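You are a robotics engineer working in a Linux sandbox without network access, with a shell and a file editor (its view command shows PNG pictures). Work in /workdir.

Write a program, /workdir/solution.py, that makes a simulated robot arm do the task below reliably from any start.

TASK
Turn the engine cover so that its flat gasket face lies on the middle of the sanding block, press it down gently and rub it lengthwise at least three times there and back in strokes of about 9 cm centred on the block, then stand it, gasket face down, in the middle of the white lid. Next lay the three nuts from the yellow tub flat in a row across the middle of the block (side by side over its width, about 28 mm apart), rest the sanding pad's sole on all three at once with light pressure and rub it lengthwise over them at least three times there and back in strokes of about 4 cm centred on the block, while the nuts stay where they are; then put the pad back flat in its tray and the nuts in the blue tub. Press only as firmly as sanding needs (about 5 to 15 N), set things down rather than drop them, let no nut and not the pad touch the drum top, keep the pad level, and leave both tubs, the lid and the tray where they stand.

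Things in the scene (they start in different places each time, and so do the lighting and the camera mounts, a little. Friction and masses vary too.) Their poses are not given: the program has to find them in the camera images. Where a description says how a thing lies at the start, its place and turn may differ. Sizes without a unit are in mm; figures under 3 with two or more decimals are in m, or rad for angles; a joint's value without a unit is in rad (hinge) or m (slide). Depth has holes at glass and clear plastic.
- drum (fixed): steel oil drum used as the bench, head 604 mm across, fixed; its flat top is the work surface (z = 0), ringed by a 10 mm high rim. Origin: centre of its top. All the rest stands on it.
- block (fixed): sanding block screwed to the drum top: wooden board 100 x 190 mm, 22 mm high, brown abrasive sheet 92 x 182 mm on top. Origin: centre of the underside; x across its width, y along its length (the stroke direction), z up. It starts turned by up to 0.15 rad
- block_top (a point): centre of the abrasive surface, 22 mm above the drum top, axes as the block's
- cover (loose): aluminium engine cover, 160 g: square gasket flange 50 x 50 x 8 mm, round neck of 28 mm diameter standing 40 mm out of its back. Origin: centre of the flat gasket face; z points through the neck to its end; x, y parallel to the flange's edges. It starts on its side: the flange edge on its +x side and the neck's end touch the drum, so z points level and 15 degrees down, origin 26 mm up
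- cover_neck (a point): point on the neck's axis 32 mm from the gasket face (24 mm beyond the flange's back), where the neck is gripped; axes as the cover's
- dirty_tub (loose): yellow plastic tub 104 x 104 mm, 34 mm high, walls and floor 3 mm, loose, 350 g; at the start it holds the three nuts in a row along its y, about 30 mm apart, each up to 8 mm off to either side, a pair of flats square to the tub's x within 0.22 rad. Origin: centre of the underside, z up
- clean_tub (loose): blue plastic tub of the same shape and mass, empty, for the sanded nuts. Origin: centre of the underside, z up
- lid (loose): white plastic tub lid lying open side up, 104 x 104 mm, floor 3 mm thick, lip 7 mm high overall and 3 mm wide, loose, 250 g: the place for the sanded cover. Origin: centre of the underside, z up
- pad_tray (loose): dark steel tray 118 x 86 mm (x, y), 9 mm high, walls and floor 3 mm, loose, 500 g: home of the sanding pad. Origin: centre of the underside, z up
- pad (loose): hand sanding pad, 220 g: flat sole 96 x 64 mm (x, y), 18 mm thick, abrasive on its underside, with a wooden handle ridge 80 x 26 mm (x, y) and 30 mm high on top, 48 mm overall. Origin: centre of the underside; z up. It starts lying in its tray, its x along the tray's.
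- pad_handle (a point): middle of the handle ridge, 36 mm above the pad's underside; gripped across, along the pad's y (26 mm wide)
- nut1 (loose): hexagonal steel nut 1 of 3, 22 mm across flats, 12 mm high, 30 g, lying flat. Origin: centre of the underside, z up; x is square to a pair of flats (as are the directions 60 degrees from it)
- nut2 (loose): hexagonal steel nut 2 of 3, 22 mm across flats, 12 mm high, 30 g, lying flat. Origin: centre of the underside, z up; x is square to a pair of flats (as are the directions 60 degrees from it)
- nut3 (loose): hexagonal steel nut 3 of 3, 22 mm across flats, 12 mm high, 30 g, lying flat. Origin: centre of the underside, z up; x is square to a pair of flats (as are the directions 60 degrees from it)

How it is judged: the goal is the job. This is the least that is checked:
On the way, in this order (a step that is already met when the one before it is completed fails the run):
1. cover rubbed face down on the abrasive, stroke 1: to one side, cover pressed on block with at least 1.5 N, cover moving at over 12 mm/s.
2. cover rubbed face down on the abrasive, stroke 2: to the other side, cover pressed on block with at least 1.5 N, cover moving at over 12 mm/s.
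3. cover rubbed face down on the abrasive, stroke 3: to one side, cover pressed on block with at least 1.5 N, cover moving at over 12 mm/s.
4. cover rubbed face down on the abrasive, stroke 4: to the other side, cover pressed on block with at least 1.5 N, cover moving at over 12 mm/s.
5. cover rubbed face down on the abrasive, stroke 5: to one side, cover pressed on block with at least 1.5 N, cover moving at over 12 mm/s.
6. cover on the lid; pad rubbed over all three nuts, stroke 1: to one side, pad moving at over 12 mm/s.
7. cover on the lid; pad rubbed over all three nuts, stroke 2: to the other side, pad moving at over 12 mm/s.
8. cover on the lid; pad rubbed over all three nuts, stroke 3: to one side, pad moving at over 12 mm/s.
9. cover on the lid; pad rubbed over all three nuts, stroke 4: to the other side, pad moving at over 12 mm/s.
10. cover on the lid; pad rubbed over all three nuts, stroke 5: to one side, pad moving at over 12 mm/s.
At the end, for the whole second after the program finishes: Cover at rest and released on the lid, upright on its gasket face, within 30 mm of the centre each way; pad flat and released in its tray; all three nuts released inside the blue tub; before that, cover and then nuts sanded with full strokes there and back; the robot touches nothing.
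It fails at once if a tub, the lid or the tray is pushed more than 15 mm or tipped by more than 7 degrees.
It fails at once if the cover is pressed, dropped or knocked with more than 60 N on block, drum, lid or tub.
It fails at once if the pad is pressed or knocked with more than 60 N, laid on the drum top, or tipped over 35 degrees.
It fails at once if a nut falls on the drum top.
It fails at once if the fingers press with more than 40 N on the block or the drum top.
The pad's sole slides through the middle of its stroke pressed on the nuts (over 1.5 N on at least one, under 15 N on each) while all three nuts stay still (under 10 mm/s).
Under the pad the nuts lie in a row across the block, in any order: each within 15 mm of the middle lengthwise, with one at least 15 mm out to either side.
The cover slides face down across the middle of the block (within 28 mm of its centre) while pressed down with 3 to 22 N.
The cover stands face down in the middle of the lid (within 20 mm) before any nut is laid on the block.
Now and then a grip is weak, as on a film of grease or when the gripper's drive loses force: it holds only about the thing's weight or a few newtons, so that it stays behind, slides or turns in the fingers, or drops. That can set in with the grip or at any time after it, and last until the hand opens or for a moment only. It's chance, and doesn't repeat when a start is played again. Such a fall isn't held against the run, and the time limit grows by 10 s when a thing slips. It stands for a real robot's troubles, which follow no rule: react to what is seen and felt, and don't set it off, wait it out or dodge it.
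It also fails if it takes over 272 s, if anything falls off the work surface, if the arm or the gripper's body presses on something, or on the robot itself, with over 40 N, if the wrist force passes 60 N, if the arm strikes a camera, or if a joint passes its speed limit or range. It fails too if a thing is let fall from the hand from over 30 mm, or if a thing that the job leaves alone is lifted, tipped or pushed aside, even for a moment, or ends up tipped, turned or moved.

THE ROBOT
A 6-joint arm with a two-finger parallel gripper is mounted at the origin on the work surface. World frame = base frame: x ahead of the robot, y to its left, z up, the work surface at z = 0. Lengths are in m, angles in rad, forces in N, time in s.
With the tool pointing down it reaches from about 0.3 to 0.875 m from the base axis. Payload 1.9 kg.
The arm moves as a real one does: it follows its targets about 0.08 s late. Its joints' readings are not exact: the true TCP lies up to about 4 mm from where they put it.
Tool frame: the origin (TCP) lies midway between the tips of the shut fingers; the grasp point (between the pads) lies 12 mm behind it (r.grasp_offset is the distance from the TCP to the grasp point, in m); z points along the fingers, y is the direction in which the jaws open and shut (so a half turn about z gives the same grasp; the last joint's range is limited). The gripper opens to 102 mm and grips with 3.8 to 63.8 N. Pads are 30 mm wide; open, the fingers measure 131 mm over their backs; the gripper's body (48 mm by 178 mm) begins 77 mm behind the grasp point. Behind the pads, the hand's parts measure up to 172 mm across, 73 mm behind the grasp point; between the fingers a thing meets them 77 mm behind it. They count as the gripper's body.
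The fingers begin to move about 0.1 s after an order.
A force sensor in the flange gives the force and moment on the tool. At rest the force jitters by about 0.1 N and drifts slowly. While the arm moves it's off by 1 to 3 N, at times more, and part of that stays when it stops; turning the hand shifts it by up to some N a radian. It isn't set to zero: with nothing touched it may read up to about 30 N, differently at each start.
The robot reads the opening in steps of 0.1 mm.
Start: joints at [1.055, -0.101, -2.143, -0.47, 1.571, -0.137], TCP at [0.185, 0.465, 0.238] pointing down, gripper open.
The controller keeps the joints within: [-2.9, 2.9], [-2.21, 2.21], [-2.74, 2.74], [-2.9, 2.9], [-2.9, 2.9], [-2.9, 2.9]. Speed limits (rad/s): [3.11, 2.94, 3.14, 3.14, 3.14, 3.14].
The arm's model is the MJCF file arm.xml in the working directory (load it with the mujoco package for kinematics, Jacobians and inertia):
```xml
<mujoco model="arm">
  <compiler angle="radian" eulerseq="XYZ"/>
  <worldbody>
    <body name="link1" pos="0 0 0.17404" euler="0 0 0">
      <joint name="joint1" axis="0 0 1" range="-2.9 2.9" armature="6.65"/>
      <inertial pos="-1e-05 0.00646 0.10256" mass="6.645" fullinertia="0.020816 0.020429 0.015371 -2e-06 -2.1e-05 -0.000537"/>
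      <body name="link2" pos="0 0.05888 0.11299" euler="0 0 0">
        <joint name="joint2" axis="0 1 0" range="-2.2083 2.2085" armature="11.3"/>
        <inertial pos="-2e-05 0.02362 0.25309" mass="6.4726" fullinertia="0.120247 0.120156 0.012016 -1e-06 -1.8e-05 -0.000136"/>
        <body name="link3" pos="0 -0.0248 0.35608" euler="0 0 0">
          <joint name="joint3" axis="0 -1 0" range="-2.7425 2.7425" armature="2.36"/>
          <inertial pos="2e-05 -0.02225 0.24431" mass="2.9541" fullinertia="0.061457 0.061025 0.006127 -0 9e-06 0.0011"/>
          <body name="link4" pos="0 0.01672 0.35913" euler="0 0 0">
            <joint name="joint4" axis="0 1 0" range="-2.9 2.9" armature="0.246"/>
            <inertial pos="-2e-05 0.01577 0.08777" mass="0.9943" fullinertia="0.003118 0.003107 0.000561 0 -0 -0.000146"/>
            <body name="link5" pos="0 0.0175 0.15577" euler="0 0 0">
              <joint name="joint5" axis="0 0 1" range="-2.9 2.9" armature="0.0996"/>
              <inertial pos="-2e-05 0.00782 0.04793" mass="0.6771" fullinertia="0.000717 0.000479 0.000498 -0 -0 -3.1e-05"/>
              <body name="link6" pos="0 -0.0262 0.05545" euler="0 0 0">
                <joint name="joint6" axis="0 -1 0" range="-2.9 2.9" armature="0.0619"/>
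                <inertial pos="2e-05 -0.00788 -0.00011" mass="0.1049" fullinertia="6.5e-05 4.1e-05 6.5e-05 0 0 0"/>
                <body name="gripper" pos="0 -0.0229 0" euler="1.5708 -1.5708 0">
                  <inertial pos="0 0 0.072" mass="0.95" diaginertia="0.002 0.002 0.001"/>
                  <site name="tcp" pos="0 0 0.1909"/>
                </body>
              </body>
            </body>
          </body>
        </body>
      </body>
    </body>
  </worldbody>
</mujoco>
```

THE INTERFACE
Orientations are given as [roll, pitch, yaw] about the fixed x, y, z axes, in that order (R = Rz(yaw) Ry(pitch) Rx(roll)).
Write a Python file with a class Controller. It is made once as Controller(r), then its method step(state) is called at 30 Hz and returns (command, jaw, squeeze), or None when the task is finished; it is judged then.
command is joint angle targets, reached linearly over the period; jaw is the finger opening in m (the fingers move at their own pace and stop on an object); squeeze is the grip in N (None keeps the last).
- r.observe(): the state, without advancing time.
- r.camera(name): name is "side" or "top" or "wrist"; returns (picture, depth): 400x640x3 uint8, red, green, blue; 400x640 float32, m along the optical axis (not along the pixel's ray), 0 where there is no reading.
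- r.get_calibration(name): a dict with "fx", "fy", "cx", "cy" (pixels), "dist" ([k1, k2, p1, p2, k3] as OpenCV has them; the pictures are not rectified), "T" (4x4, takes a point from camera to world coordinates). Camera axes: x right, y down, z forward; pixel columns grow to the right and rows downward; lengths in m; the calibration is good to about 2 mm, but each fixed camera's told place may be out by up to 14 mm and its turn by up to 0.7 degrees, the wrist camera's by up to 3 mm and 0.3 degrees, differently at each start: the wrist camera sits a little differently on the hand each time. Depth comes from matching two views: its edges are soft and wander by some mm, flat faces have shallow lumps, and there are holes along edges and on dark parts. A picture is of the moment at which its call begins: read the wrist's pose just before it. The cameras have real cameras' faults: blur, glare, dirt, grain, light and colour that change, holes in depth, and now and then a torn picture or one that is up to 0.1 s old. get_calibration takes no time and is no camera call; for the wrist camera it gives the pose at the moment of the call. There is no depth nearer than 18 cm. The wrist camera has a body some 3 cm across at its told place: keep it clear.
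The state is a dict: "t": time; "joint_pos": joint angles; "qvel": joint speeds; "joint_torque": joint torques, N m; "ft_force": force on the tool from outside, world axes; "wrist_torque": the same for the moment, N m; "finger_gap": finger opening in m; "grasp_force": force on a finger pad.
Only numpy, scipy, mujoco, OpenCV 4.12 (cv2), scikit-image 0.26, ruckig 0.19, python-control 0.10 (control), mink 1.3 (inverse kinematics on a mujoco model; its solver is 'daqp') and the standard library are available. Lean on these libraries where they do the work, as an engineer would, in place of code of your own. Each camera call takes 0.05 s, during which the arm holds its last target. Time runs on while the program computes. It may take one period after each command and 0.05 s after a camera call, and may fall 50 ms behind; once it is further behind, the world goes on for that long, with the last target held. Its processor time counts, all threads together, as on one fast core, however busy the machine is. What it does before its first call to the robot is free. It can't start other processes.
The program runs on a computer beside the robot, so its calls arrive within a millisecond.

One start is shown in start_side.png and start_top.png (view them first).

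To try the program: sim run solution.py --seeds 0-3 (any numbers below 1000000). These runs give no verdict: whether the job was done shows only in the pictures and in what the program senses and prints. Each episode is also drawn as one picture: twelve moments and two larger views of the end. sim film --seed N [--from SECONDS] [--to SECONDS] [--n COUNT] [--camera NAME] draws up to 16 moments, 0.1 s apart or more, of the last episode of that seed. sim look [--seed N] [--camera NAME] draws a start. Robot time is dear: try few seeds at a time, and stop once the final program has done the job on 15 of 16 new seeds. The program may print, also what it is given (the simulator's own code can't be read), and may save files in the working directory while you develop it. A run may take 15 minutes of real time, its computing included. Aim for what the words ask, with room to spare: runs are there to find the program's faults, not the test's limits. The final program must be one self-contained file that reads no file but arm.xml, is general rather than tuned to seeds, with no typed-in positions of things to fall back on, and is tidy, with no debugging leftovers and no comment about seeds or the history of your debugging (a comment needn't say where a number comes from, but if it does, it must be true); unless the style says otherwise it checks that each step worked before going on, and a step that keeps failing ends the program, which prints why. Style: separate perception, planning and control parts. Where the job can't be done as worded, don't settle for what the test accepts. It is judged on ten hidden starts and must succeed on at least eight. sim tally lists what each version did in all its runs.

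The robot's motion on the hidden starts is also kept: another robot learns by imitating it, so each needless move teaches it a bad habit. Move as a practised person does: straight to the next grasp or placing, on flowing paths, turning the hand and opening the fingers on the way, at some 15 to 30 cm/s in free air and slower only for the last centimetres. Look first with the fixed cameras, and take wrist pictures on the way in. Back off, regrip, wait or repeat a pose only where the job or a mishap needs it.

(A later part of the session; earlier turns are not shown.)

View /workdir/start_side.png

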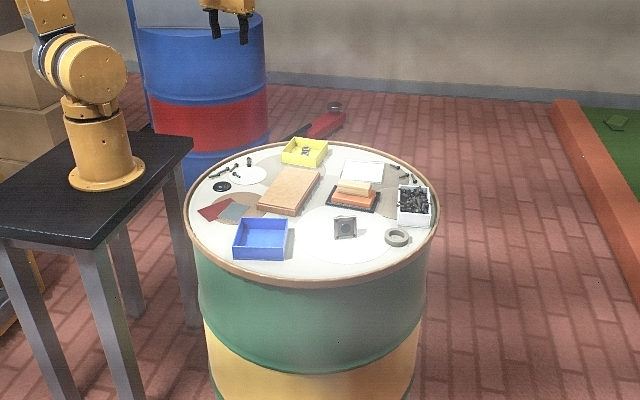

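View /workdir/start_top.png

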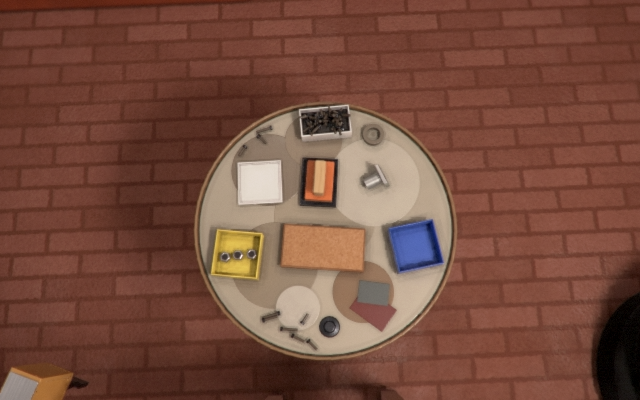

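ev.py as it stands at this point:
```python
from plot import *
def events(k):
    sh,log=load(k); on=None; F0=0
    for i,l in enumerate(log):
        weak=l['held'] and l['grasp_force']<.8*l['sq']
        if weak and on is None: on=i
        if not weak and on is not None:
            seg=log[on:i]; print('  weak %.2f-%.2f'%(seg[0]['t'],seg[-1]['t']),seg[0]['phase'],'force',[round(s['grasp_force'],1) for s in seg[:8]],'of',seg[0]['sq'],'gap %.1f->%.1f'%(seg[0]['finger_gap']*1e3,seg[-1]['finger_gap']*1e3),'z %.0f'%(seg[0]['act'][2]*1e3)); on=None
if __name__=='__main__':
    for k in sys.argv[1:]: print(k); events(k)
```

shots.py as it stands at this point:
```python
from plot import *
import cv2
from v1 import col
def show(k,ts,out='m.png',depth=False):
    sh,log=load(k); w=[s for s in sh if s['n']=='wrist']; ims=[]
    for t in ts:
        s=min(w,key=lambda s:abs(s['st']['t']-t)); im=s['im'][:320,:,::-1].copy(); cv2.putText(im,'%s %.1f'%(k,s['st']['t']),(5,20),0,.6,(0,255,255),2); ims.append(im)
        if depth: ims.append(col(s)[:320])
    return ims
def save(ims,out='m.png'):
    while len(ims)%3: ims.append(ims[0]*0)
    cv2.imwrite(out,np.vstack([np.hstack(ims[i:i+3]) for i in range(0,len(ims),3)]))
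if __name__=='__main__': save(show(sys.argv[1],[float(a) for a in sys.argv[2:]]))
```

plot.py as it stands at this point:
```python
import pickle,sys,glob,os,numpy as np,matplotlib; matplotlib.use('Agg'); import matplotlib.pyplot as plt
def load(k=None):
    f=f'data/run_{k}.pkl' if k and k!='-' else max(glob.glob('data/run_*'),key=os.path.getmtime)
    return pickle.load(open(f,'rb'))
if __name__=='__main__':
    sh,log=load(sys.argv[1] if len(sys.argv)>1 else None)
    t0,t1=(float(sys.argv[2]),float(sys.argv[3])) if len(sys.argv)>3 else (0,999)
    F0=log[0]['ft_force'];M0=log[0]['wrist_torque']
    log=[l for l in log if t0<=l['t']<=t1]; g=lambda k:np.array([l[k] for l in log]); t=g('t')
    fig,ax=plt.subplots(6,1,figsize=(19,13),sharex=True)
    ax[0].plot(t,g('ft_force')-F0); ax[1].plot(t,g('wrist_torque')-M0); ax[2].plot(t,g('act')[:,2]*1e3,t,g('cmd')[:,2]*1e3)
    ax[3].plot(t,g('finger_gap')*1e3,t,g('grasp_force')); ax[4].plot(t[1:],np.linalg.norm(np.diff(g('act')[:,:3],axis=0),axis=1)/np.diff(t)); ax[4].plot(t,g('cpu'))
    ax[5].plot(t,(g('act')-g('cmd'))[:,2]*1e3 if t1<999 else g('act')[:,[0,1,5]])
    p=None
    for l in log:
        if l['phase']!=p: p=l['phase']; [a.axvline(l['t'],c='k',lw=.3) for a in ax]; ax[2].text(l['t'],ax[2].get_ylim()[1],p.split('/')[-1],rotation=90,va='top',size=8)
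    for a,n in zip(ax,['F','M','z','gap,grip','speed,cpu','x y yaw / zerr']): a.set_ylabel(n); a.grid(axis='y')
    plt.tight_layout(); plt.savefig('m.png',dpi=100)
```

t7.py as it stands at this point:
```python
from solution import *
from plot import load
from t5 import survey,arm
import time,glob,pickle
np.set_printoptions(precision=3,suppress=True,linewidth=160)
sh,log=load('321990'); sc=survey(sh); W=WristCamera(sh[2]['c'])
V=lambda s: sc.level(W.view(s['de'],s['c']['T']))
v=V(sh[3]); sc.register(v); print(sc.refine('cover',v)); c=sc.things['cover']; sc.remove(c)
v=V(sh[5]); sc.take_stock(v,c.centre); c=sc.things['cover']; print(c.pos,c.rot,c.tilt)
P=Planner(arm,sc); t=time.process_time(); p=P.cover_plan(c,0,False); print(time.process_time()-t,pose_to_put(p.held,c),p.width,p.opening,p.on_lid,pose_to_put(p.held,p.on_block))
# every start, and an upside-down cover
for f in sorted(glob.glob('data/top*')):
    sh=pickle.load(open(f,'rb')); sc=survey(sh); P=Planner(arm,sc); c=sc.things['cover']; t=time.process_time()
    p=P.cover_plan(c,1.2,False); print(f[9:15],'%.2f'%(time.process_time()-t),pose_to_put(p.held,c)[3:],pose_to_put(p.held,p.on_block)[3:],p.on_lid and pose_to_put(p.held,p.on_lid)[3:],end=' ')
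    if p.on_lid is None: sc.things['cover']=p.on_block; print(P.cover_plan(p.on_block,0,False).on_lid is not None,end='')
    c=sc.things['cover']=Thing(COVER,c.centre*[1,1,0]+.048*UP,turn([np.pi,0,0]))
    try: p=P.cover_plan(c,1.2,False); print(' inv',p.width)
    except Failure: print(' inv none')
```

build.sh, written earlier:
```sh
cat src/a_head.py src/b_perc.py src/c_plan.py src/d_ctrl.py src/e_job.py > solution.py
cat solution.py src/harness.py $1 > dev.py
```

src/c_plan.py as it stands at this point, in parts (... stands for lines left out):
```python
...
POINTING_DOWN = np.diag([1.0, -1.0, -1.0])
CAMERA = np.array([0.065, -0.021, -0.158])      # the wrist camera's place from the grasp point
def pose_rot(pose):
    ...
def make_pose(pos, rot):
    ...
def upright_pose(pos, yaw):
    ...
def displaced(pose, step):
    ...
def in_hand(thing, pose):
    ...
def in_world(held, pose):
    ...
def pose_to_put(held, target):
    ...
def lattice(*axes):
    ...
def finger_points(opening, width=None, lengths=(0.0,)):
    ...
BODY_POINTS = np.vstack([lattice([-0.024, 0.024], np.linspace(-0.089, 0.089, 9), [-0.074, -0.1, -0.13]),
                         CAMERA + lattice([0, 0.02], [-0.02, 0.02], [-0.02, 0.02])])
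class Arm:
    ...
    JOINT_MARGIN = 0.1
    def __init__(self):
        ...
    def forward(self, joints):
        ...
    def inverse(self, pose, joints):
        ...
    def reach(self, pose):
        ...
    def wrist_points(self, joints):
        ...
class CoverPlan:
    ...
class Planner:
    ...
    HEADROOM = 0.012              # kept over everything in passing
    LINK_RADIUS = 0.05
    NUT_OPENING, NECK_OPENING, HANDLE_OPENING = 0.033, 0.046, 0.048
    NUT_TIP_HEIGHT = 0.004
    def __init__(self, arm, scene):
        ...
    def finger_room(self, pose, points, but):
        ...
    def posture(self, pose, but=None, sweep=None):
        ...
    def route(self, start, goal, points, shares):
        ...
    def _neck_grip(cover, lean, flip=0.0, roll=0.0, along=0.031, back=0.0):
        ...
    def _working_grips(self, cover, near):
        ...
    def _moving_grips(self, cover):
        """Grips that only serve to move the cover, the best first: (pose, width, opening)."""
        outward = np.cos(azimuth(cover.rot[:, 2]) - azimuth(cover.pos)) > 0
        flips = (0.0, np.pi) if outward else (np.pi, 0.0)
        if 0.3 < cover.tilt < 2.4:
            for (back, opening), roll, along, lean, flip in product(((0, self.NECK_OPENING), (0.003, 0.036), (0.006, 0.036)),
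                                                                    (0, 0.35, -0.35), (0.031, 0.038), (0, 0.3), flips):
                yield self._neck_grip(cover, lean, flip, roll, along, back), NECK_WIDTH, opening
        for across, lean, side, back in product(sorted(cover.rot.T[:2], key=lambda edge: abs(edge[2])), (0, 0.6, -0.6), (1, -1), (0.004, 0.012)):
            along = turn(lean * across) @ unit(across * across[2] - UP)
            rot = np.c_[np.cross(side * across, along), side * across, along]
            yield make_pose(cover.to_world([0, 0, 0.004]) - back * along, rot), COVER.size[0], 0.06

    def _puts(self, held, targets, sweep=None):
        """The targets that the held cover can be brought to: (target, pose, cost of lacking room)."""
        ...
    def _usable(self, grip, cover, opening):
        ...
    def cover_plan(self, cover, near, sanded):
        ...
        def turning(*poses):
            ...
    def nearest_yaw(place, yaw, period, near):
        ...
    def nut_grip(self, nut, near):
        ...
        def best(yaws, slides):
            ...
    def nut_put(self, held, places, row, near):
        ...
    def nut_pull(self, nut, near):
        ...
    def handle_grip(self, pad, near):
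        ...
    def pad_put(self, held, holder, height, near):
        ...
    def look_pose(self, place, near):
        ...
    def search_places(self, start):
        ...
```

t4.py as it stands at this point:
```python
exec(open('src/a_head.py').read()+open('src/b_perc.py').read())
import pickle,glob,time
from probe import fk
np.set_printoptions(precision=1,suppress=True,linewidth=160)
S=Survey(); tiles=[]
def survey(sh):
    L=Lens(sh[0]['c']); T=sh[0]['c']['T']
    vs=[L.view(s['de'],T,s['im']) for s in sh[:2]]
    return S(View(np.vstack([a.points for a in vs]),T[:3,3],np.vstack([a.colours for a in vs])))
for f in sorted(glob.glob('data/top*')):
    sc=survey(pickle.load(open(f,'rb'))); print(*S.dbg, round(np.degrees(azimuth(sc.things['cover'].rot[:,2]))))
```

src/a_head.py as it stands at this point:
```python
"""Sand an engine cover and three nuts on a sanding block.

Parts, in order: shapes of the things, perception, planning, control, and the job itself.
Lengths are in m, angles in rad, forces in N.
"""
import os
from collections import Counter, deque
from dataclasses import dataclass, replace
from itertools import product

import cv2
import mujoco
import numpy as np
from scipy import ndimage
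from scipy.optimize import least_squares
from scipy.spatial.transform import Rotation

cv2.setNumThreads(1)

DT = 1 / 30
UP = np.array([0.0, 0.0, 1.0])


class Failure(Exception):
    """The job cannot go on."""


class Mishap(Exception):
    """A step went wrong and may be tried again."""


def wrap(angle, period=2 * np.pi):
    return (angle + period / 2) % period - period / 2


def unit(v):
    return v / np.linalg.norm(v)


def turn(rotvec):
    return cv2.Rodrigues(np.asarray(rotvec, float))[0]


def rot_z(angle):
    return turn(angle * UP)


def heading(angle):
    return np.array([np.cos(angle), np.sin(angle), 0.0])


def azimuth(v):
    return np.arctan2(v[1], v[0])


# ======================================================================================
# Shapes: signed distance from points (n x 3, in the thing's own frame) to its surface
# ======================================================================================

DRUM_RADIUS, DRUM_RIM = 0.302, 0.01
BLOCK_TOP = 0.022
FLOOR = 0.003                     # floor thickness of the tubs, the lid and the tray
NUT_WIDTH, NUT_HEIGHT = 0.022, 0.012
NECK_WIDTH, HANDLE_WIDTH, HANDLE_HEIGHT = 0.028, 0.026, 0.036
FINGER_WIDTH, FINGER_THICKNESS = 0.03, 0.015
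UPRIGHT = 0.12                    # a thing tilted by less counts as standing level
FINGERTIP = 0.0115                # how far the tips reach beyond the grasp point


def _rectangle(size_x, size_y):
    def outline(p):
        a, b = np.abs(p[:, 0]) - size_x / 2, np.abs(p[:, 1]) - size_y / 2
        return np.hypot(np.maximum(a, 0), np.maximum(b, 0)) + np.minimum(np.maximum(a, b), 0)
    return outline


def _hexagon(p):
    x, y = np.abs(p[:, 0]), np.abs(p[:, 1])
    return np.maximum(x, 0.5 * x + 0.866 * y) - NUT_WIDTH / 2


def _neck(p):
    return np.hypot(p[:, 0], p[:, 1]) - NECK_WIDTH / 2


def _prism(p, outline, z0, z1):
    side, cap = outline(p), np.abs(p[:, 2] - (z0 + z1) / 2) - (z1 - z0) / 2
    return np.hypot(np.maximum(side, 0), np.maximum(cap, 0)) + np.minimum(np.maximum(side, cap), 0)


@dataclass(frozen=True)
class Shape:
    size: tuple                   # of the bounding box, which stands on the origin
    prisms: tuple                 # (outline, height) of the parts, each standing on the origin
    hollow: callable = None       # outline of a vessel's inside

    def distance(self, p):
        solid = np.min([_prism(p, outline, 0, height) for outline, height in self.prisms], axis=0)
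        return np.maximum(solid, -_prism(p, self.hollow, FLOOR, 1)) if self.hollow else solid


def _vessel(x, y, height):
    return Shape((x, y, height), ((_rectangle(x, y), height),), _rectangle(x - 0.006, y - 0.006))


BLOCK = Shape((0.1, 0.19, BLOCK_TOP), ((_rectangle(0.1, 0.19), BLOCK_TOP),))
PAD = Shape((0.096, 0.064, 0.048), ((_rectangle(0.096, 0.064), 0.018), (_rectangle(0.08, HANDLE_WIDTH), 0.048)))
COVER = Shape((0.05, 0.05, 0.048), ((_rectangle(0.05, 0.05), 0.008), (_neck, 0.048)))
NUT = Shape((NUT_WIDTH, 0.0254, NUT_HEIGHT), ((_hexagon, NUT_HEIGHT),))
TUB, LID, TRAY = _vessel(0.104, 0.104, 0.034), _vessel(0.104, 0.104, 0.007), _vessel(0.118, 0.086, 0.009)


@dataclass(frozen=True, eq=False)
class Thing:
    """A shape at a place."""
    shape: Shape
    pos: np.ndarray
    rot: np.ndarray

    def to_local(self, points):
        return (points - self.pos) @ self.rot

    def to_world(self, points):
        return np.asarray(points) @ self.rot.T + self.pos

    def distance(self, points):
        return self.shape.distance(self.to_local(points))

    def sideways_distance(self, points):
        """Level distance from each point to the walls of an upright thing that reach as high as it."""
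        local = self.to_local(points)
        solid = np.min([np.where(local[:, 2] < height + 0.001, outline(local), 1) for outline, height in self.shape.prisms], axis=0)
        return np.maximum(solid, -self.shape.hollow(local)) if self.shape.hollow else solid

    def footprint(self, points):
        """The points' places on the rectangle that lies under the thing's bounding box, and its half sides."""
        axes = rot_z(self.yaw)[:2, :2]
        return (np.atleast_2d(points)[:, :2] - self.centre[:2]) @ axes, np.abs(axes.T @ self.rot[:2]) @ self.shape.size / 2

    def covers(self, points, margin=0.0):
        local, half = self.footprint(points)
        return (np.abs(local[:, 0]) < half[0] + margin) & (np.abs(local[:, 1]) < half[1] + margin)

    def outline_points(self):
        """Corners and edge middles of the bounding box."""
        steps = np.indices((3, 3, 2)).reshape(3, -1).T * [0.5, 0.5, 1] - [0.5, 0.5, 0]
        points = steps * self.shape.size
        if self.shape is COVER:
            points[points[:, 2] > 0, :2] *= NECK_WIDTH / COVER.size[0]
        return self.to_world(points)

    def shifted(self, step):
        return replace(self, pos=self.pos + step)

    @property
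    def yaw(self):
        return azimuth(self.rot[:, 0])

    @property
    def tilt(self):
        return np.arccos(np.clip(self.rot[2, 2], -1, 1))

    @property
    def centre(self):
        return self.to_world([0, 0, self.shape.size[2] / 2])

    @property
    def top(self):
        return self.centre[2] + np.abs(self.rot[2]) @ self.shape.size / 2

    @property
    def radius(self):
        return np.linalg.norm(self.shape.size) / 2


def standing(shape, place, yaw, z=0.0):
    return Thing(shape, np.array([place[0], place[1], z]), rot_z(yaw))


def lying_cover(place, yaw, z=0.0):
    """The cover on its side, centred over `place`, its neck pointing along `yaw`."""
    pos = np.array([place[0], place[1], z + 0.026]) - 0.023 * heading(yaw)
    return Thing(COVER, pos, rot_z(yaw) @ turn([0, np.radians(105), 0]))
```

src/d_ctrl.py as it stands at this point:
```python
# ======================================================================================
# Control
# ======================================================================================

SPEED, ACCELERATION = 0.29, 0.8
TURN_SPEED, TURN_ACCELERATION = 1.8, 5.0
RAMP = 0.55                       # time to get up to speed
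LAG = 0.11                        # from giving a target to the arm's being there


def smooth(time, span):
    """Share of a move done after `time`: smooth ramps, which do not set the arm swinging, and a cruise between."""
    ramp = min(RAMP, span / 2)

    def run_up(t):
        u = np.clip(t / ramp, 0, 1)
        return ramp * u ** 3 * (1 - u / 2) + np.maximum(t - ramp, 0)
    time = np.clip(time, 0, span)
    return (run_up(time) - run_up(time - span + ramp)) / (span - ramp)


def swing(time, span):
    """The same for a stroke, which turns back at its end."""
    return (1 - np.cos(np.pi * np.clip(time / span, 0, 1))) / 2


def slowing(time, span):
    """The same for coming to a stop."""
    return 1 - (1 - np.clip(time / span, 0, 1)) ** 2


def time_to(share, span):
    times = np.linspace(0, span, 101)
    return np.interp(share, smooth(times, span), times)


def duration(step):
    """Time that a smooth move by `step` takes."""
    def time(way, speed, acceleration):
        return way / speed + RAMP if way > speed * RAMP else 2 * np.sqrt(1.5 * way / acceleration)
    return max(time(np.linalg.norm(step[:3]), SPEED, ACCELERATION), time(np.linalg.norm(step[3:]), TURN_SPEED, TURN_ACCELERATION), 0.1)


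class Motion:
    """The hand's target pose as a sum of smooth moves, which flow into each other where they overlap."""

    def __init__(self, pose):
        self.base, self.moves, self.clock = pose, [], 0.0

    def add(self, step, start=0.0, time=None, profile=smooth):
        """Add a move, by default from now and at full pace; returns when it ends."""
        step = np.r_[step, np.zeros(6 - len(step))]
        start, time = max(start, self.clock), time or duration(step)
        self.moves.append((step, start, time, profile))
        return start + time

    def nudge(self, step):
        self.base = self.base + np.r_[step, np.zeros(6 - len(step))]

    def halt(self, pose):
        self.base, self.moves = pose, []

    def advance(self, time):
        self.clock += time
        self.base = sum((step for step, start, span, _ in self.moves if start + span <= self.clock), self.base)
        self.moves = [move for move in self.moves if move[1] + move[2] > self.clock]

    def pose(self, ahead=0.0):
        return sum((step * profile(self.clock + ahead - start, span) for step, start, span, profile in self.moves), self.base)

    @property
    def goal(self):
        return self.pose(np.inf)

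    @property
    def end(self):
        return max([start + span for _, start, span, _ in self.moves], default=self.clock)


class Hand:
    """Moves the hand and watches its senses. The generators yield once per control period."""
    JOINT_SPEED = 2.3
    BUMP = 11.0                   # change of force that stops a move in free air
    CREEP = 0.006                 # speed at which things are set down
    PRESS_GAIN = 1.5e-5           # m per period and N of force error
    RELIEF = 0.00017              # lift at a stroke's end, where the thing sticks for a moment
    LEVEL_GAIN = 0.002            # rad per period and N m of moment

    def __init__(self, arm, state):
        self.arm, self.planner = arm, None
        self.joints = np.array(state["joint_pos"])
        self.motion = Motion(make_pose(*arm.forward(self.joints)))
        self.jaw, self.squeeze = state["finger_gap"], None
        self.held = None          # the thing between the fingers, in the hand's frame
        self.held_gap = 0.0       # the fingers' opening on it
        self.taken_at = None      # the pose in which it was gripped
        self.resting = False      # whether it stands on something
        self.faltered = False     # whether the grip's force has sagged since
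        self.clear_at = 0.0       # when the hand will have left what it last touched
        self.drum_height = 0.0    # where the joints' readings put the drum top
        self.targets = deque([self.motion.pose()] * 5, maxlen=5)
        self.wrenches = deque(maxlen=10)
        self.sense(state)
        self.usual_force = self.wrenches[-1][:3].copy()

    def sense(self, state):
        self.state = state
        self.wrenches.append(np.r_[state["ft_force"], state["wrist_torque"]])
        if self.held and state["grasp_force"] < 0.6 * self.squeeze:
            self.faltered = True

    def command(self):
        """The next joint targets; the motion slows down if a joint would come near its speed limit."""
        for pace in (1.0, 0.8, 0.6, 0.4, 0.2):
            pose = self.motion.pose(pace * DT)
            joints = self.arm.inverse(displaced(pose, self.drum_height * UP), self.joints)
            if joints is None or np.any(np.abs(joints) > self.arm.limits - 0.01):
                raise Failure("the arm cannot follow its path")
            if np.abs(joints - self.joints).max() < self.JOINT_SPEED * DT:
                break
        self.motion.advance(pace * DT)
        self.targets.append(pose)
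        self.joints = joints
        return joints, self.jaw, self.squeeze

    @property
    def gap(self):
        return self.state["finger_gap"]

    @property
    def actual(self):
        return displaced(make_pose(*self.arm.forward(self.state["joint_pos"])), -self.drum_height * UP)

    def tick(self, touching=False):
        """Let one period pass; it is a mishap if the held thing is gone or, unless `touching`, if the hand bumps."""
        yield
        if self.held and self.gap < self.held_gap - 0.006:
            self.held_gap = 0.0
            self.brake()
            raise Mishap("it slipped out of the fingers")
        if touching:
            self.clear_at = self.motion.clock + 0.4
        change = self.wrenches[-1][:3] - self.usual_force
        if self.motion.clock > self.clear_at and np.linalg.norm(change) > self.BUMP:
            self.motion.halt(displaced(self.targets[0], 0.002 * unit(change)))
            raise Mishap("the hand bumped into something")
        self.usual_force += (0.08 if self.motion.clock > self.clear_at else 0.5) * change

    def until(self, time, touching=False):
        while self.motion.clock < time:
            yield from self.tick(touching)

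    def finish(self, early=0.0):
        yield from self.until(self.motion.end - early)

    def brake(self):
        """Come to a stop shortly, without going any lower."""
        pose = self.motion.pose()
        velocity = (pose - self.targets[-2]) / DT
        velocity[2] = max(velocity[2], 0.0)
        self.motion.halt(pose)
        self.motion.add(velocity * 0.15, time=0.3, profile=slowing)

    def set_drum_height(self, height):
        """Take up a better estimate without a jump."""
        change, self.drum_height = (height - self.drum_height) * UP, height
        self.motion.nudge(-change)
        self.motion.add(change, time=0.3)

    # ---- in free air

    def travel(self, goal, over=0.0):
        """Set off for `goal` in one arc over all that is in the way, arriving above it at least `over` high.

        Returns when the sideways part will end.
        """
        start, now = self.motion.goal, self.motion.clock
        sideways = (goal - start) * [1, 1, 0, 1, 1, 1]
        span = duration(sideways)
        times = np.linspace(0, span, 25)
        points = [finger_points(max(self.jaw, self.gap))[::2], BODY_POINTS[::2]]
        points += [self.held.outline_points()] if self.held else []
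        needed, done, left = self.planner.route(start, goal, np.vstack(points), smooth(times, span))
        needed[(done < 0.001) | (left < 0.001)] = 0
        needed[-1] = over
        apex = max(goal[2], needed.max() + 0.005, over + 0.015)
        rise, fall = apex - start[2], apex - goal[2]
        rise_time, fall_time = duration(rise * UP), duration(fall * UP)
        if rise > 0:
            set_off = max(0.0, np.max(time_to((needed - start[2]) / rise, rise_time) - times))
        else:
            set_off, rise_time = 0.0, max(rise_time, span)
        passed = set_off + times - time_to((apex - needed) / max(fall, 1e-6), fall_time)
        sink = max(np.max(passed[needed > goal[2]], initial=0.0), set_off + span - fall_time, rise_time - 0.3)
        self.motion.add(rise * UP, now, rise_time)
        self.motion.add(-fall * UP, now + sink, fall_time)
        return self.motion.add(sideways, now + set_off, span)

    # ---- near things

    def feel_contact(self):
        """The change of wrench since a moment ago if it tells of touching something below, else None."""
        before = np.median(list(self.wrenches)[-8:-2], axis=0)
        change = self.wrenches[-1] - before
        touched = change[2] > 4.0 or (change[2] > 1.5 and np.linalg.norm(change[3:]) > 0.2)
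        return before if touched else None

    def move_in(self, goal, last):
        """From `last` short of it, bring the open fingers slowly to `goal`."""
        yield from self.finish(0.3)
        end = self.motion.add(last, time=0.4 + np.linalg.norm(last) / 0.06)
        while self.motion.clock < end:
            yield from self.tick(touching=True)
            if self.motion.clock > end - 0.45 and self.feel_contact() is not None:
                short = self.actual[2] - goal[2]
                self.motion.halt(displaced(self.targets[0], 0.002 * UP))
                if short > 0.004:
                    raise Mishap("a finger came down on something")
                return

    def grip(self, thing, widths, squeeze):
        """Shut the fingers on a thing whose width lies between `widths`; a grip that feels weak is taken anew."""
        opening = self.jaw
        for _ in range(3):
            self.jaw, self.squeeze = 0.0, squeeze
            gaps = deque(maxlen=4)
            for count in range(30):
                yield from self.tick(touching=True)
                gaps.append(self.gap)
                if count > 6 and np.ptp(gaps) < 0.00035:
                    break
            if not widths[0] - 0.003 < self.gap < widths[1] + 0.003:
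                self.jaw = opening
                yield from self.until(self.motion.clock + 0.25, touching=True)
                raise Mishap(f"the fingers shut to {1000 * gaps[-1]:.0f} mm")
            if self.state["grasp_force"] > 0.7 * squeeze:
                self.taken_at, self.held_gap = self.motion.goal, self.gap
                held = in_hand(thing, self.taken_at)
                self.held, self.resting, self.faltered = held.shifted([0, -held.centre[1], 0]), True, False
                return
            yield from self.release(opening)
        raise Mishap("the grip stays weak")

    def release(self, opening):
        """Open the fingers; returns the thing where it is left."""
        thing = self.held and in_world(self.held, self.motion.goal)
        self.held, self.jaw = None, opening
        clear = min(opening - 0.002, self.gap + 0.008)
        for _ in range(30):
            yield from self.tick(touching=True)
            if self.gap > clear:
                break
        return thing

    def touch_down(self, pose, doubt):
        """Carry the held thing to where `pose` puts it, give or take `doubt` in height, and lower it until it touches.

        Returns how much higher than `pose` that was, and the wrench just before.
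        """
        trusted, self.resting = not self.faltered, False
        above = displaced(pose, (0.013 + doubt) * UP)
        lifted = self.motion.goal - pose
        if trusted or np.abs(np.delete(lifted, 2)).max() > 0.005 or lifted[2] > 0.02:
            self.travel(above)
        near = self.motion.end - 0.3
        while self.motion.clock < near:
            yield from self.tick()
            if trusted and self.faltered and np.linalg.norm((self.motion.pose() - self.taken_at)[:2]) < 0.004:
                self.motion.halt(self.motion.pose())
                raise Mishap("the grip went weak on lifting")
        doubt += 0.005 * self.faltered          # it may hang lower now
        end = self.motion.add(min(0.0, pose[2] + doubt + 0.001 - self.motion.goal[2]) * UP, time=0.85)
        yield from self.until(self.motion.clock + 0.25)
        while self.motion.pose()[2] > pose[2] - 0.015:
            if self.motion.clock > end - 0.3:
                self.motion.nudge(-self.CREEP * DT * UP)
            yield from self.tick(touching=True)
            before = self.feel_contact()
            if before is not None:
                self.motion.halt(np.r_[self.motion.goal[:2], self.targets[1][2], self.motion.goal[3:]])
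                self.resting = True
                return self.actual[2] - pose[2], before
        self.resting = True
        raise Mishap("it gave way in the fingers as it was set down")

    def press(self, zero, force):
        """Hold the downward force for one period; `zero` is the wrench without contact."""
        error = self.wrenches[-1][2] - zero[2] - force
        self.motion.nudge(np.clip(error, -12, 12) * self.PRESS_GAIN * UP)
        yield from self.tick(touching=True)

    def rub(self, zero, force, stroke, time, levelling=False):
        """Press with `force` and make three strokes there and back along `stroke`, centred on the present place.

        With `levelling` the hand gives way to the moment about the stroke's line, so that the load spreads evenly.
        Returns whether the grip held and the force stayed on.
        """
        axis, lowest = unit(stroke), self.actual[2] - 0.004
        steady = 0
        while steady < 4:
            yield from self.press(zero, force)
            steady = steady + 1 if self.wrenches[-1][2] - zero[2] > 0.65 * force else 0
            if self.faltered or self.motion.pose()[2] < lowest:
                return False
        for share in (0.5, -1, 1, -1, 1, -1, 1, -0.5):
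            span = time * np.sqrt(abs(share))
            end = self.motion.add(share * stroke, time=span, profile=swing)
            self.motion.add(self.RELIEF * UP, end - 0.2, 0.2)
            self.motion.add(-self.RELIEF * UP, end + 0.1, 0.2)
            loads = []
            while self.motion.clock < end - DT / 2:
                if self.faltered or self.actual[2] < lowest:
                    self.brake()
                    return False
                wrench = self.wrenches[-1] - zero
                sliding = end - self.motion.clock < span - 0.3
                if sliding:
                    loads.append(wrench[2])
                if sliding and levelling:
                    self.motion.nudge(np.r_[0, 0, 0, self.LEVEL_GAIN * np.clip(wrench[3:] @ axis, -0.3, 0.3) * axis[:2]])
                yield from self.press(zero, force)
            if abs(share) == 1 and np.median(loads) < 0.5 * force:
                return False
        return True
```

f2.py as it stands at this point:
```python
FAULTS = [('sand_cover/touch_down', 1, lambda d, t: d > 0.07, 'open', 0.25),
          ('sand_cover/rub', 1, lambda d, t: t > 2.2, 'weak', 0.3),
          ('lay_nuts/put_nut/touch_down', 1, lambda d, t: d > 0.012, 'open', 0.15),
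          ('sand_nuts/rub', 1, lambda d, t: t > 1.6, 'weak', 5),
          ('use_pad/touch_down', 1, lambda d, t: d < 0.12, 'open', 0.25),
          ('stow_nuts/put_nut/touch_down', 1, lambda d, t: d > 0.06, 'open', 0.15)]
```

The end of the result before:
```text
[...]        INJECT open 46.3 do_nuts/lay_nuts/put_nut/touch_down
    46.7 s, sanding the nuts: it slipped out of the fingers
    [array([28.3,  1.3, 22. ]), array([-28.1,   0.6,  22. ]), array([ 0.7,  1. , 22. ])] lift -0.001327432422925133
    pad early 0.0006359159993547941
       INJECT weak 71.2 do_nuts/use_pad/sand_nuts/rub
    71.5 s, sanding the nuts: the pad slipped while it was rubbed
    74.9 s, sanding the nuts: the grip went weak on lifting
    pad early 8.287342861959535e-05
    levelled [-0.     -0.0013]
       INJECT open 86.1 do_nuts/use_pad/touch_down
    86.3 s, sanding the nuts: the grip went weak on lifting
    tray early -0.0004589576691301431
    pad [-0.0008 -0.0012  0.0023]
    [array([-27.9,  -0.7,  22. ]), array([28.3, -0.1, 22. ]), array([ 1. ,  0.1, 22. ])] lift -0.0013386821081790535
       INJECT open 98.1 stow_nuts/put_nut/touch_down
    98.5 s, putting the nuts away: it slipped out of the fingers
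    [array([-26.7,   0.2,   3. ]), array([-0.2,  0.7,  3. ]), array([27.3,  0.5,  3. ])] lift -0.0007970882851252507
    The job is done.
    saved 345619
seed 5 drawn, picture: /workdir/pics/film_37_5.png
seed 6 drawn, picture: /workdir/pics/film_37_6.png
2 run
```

```bash
cd /workdir; python ev.py 345619; python -c "
from shots import *
sh,_=load('345619'); print([round(s['st']['t'],1) for s in sh][:18])
save(show('321990',[7.5],depth=True)+show('345619',[8,10,12.2,14,16,19.5,21]),'m2.png')"; python plot.py 345619 9 22; sed -i '/^# every start/,$d' t7.py; python t7.py
```

View /workdir/m2.png

View /workdir/m.png

```text
345619
  weak 6.12-6.72 do_cover/sand_cover/touch_down force [0.1, 0.0, 0.0, 0.0, 0.0, 0.0, 0.0, 0.0] of 35.0 gap 29.1->0.4 z 93
  weak 10.47-10.50 do_cover/sand_cover/touch_down force [12.4, 8.9] of 35.0 gap 27.7->27.7 z 74
  weak 26.79-27.06 recover force [3.8, 3.8, 3.8, 3.8, 3.8, 3.8, 3.8, 3.8] of 35.0 gap 27.9->27.8 z 56
  weak 46.47-46.97 do_nuts/lay_nuts/put_nut/touch_down force [0.0, 0.0, 0.0, 0.0, 0.0, 0.0, 0.0, 0.0] of 14.0 gap 23.6->0.5 z 66
  weak 71.18-71.68 do_nuts/use_pad/sand_nuts force [3.8, 3.8, 3.8, 3.8, 3.8, 3.8, 3.8, 3.8] of 22.0 gap 26.0->26.3 z 71
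  weak 74.88-75.81 recover force [3.8, 3.8, 3.8, 3.8, 3.8, 3.8, 3.8, 3.8] of 22.0 gap 26.1->26.1 z 70
  weak 86.27-86.53 recover force [0.0, 0.0, 0.0, 0.0, 0.0, 0.0, 0.0, 0.0] of 22.0 gap 27.8->26.6 z 70
  weak 98.26-98.76 stow_nuts/put_nut/touch_down force [0.0, 0.0, 0.0, 0.0, 0.0, 0.0, 0.0, 0.0] of 14.0 gap 23.6->0.5 z 67
[0.1, 0.1, 0.3, 3.5, 5.0, 8.2, 10.1, 14.0, 15.9, 17.3, 21.2, 23.1, 24.5, 28.6, 30.5, 32.1, 39.4, 42.6]
True
[0.505 0.129 0.026] [[ 0.232  0.445 -0.865]
 [ 0.115 -0.895 -0.43 ]
 [-0.966  0.    -0.259]] 1.8325957145940461
Traceback (most recent call last):
  File "/workdir/t7.py", line 10, in <module>
    P=Planner(arm,sc); t=time.process_time(); p=P.cover_plan(c,0,False); print(time.process_time()-t,pose_to_put(p.held,c),p.width,p.opening,p.on_lid,pose_to_put(p.held,p.on_block))
                                                ~~~~~~~~~~~~^^^^^^^^^^^
  File "/workdir/solution.py", line 997, in cover_plan
    raise Failure("the cover lies where the hand cannot take it")
solution.Failure: the cover lies where the hand cannot take it
```

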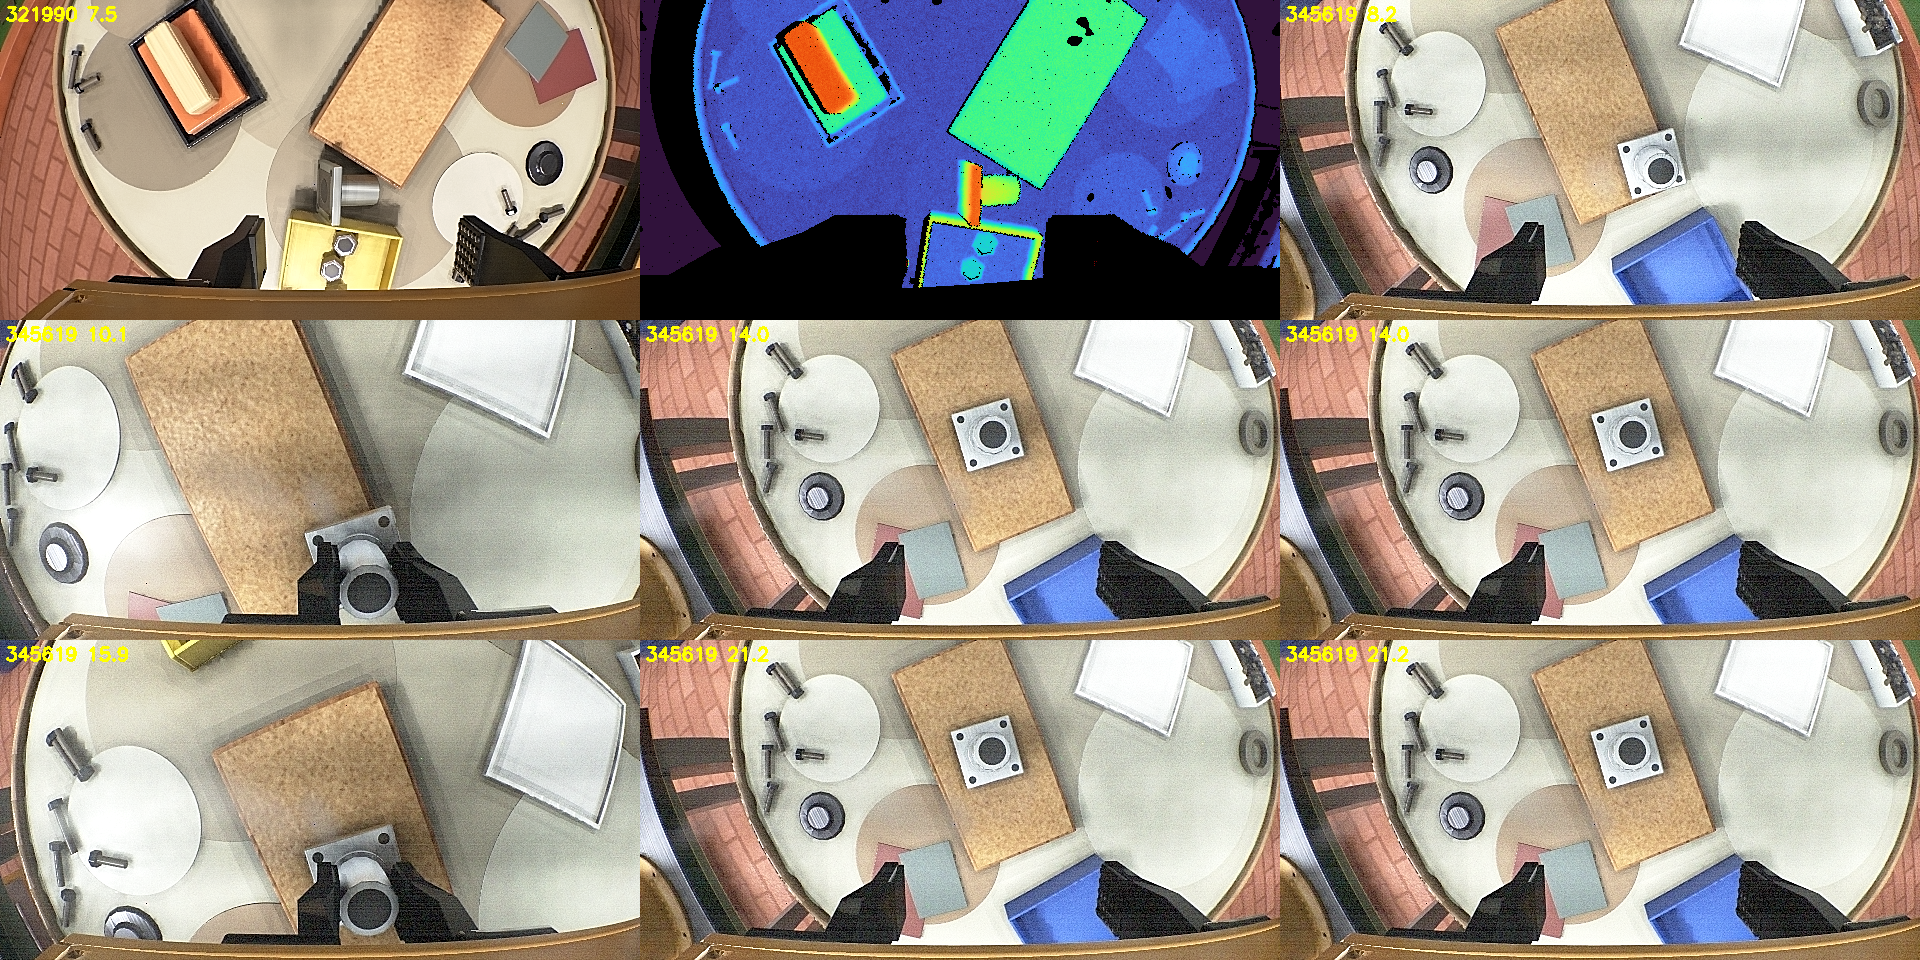

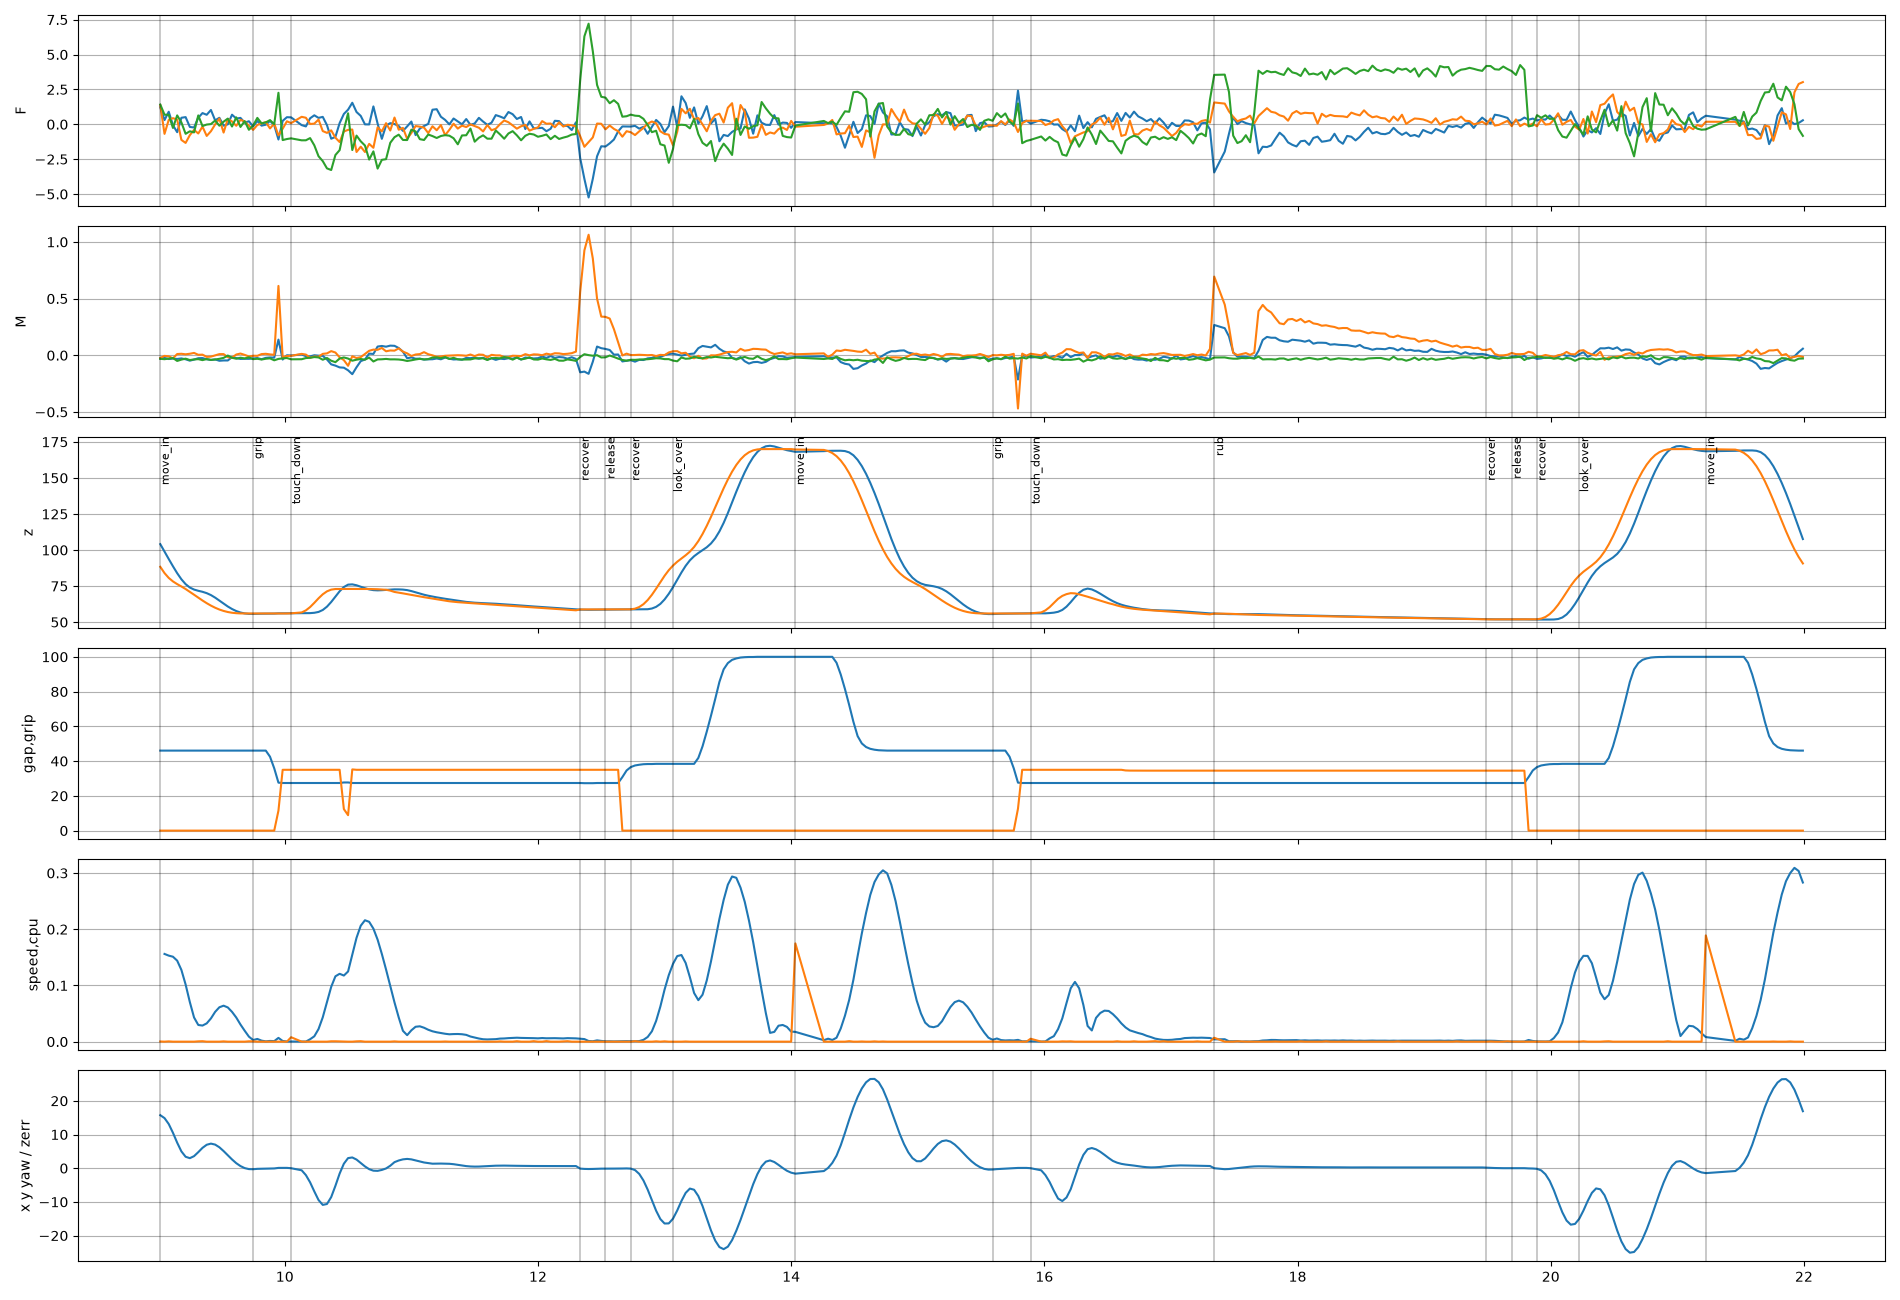

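```bash
cd /workdir; python - <<'E'
def rep(s,a,b):
    assert a in s,a
    return s.replace(a,b)
s=open('src/c_plan.py').read()
a=s.index('        if 0.3 < cover.tilt < 2.4:'); b=s.index('        for across, lean, side, back')
s=s[:a]+'''        if 0.3 < cover.tilt < 2.4:
            for flip in flips:
                yield self._neck_grip(cover, 0.0, flip), NECK_WIDTH, self.NECK_OPENING
            # Where the neck is hemmed in, the flange's upper edge still stands free.
            edge = max((sign * axis for axis in cover.rot.T[:2] for sign in (1, -1)), key=lambda axis: axis[2])
            for across in (cover.rot[:, 2], -cover.rot[:, 2]):
                rot = np.c_[np.cross(edge, across), across, -edge]
                yield make_pose(cover.to_world([0, 0, FLANGE / 2]) + (0.0165 + FINGERTIP) * edge, rot), FLANGE, 0.024
            for back, roll, along, lean, flip in product((0, 0.003, 0.006), (0, 0.35, -0.35), (0.031, 0.038), (0, 0.3), flips):
                yield self._neck_grip(cover, lean, flip, roll, along, back), NECK_WIDTH, 0.036
'''+s[b:]
s=rep(s,"cover.to_world([0, 0, 0.004]) - back","cover.to_world([0, 0, FLANGE / 2]) - back")
open('src/c_plan.py','w').write(s)
s=open('src/a_head.py').read()
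s=rep(s,"NECK_WIDTH, HANDLE_WIDTH, HANDLE_HEIGHT = 0.028, 0.026, 0.036","FLANGE, NECK_WIDTH = 0.008, 0.028\nHANDLE_WIDTH, HANDLE_HEIGHT = 0.026, 0.036")
s=rep(s,"(_rectangle(0.05, 0.05), 0.008)","(_rectangle(0.05, 0.05), FLANGE)")
open('src/a_head.py','w').write(s)
s=open('src/d_ctrl.py').read()
s=rep(s,'''                held = in_hand(thing, self.taken_at)
                self.held, self.resting, self.faltered = held.shifted([0, -held.centre[1], 0]), True, False
''','''                self.held, self.resting, self.faltered = in_hand(thing, self.taken_at), True, False
''')
open('src/d_ctrl.py','w').write(s)
E
cat > f3.py <<'E'
FAULTS = [('sand_cover/touch_down', 1, lambda d, t: d > 0.07, 'open', 0.25),
          ('lay_nuts/put_nut/touch_down', 1, lambda d, t: d > 0.022, 'open', 0.15),
          ('lay_nuts/put_nut/touch_down', 3, lambda d, t: d > 0.03, 'open', 0.15),
          ('use_pad/touch_down', 1, lambda d, t: d > 0.02 and t > 0.8, 'open', 0.25),
          ('stow_nuts/put_nut/touch_down', 1, lambda d, t: d > 0.085, 'open', 0.15)]
E
sh build.sh "h_fault.py f3.py"; python t7.py && sim run dev.py --seeds 5 | grep -v "match\|neck \|nut early"
```

```text
True
[0.505 0.129 0.026] [[ 0.232  0.445 -0.865]
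 [ 0.115 -0.895 -0.43 ]
 [-0.966  0.    -0.259]] 1.8325957145940461
0.013682874999999761 [ 0.495  0.124  0.052  0.117 -0.234 -1.109] 0.008 0.024 None [ 0.488  0.012  0.074  0.258 -0.047 -0.179]
seed 5: ran (30.37 s, 0.36 s of it while the program computed)
  peaks (forces smoothed over 0.04 s; joint_speed as a share of its limit): {'wrist_N': 22.73, 'joint_speed': 0.69}
  printed:
       INJECT open 5.2 do_cover/sand_cover/touch_down
    5.6 s, sanding the cover: it slipped out of the fingers
    put early -0.00013608959714574154
    cover early -0.0019132938667984975
    put early -0.0025407581370586324
    Stopped: the arm cannot follow its path.
    saved 321990
seed 5 drawn, picture: /workdir/pics/film_38_5.png
1 run
```

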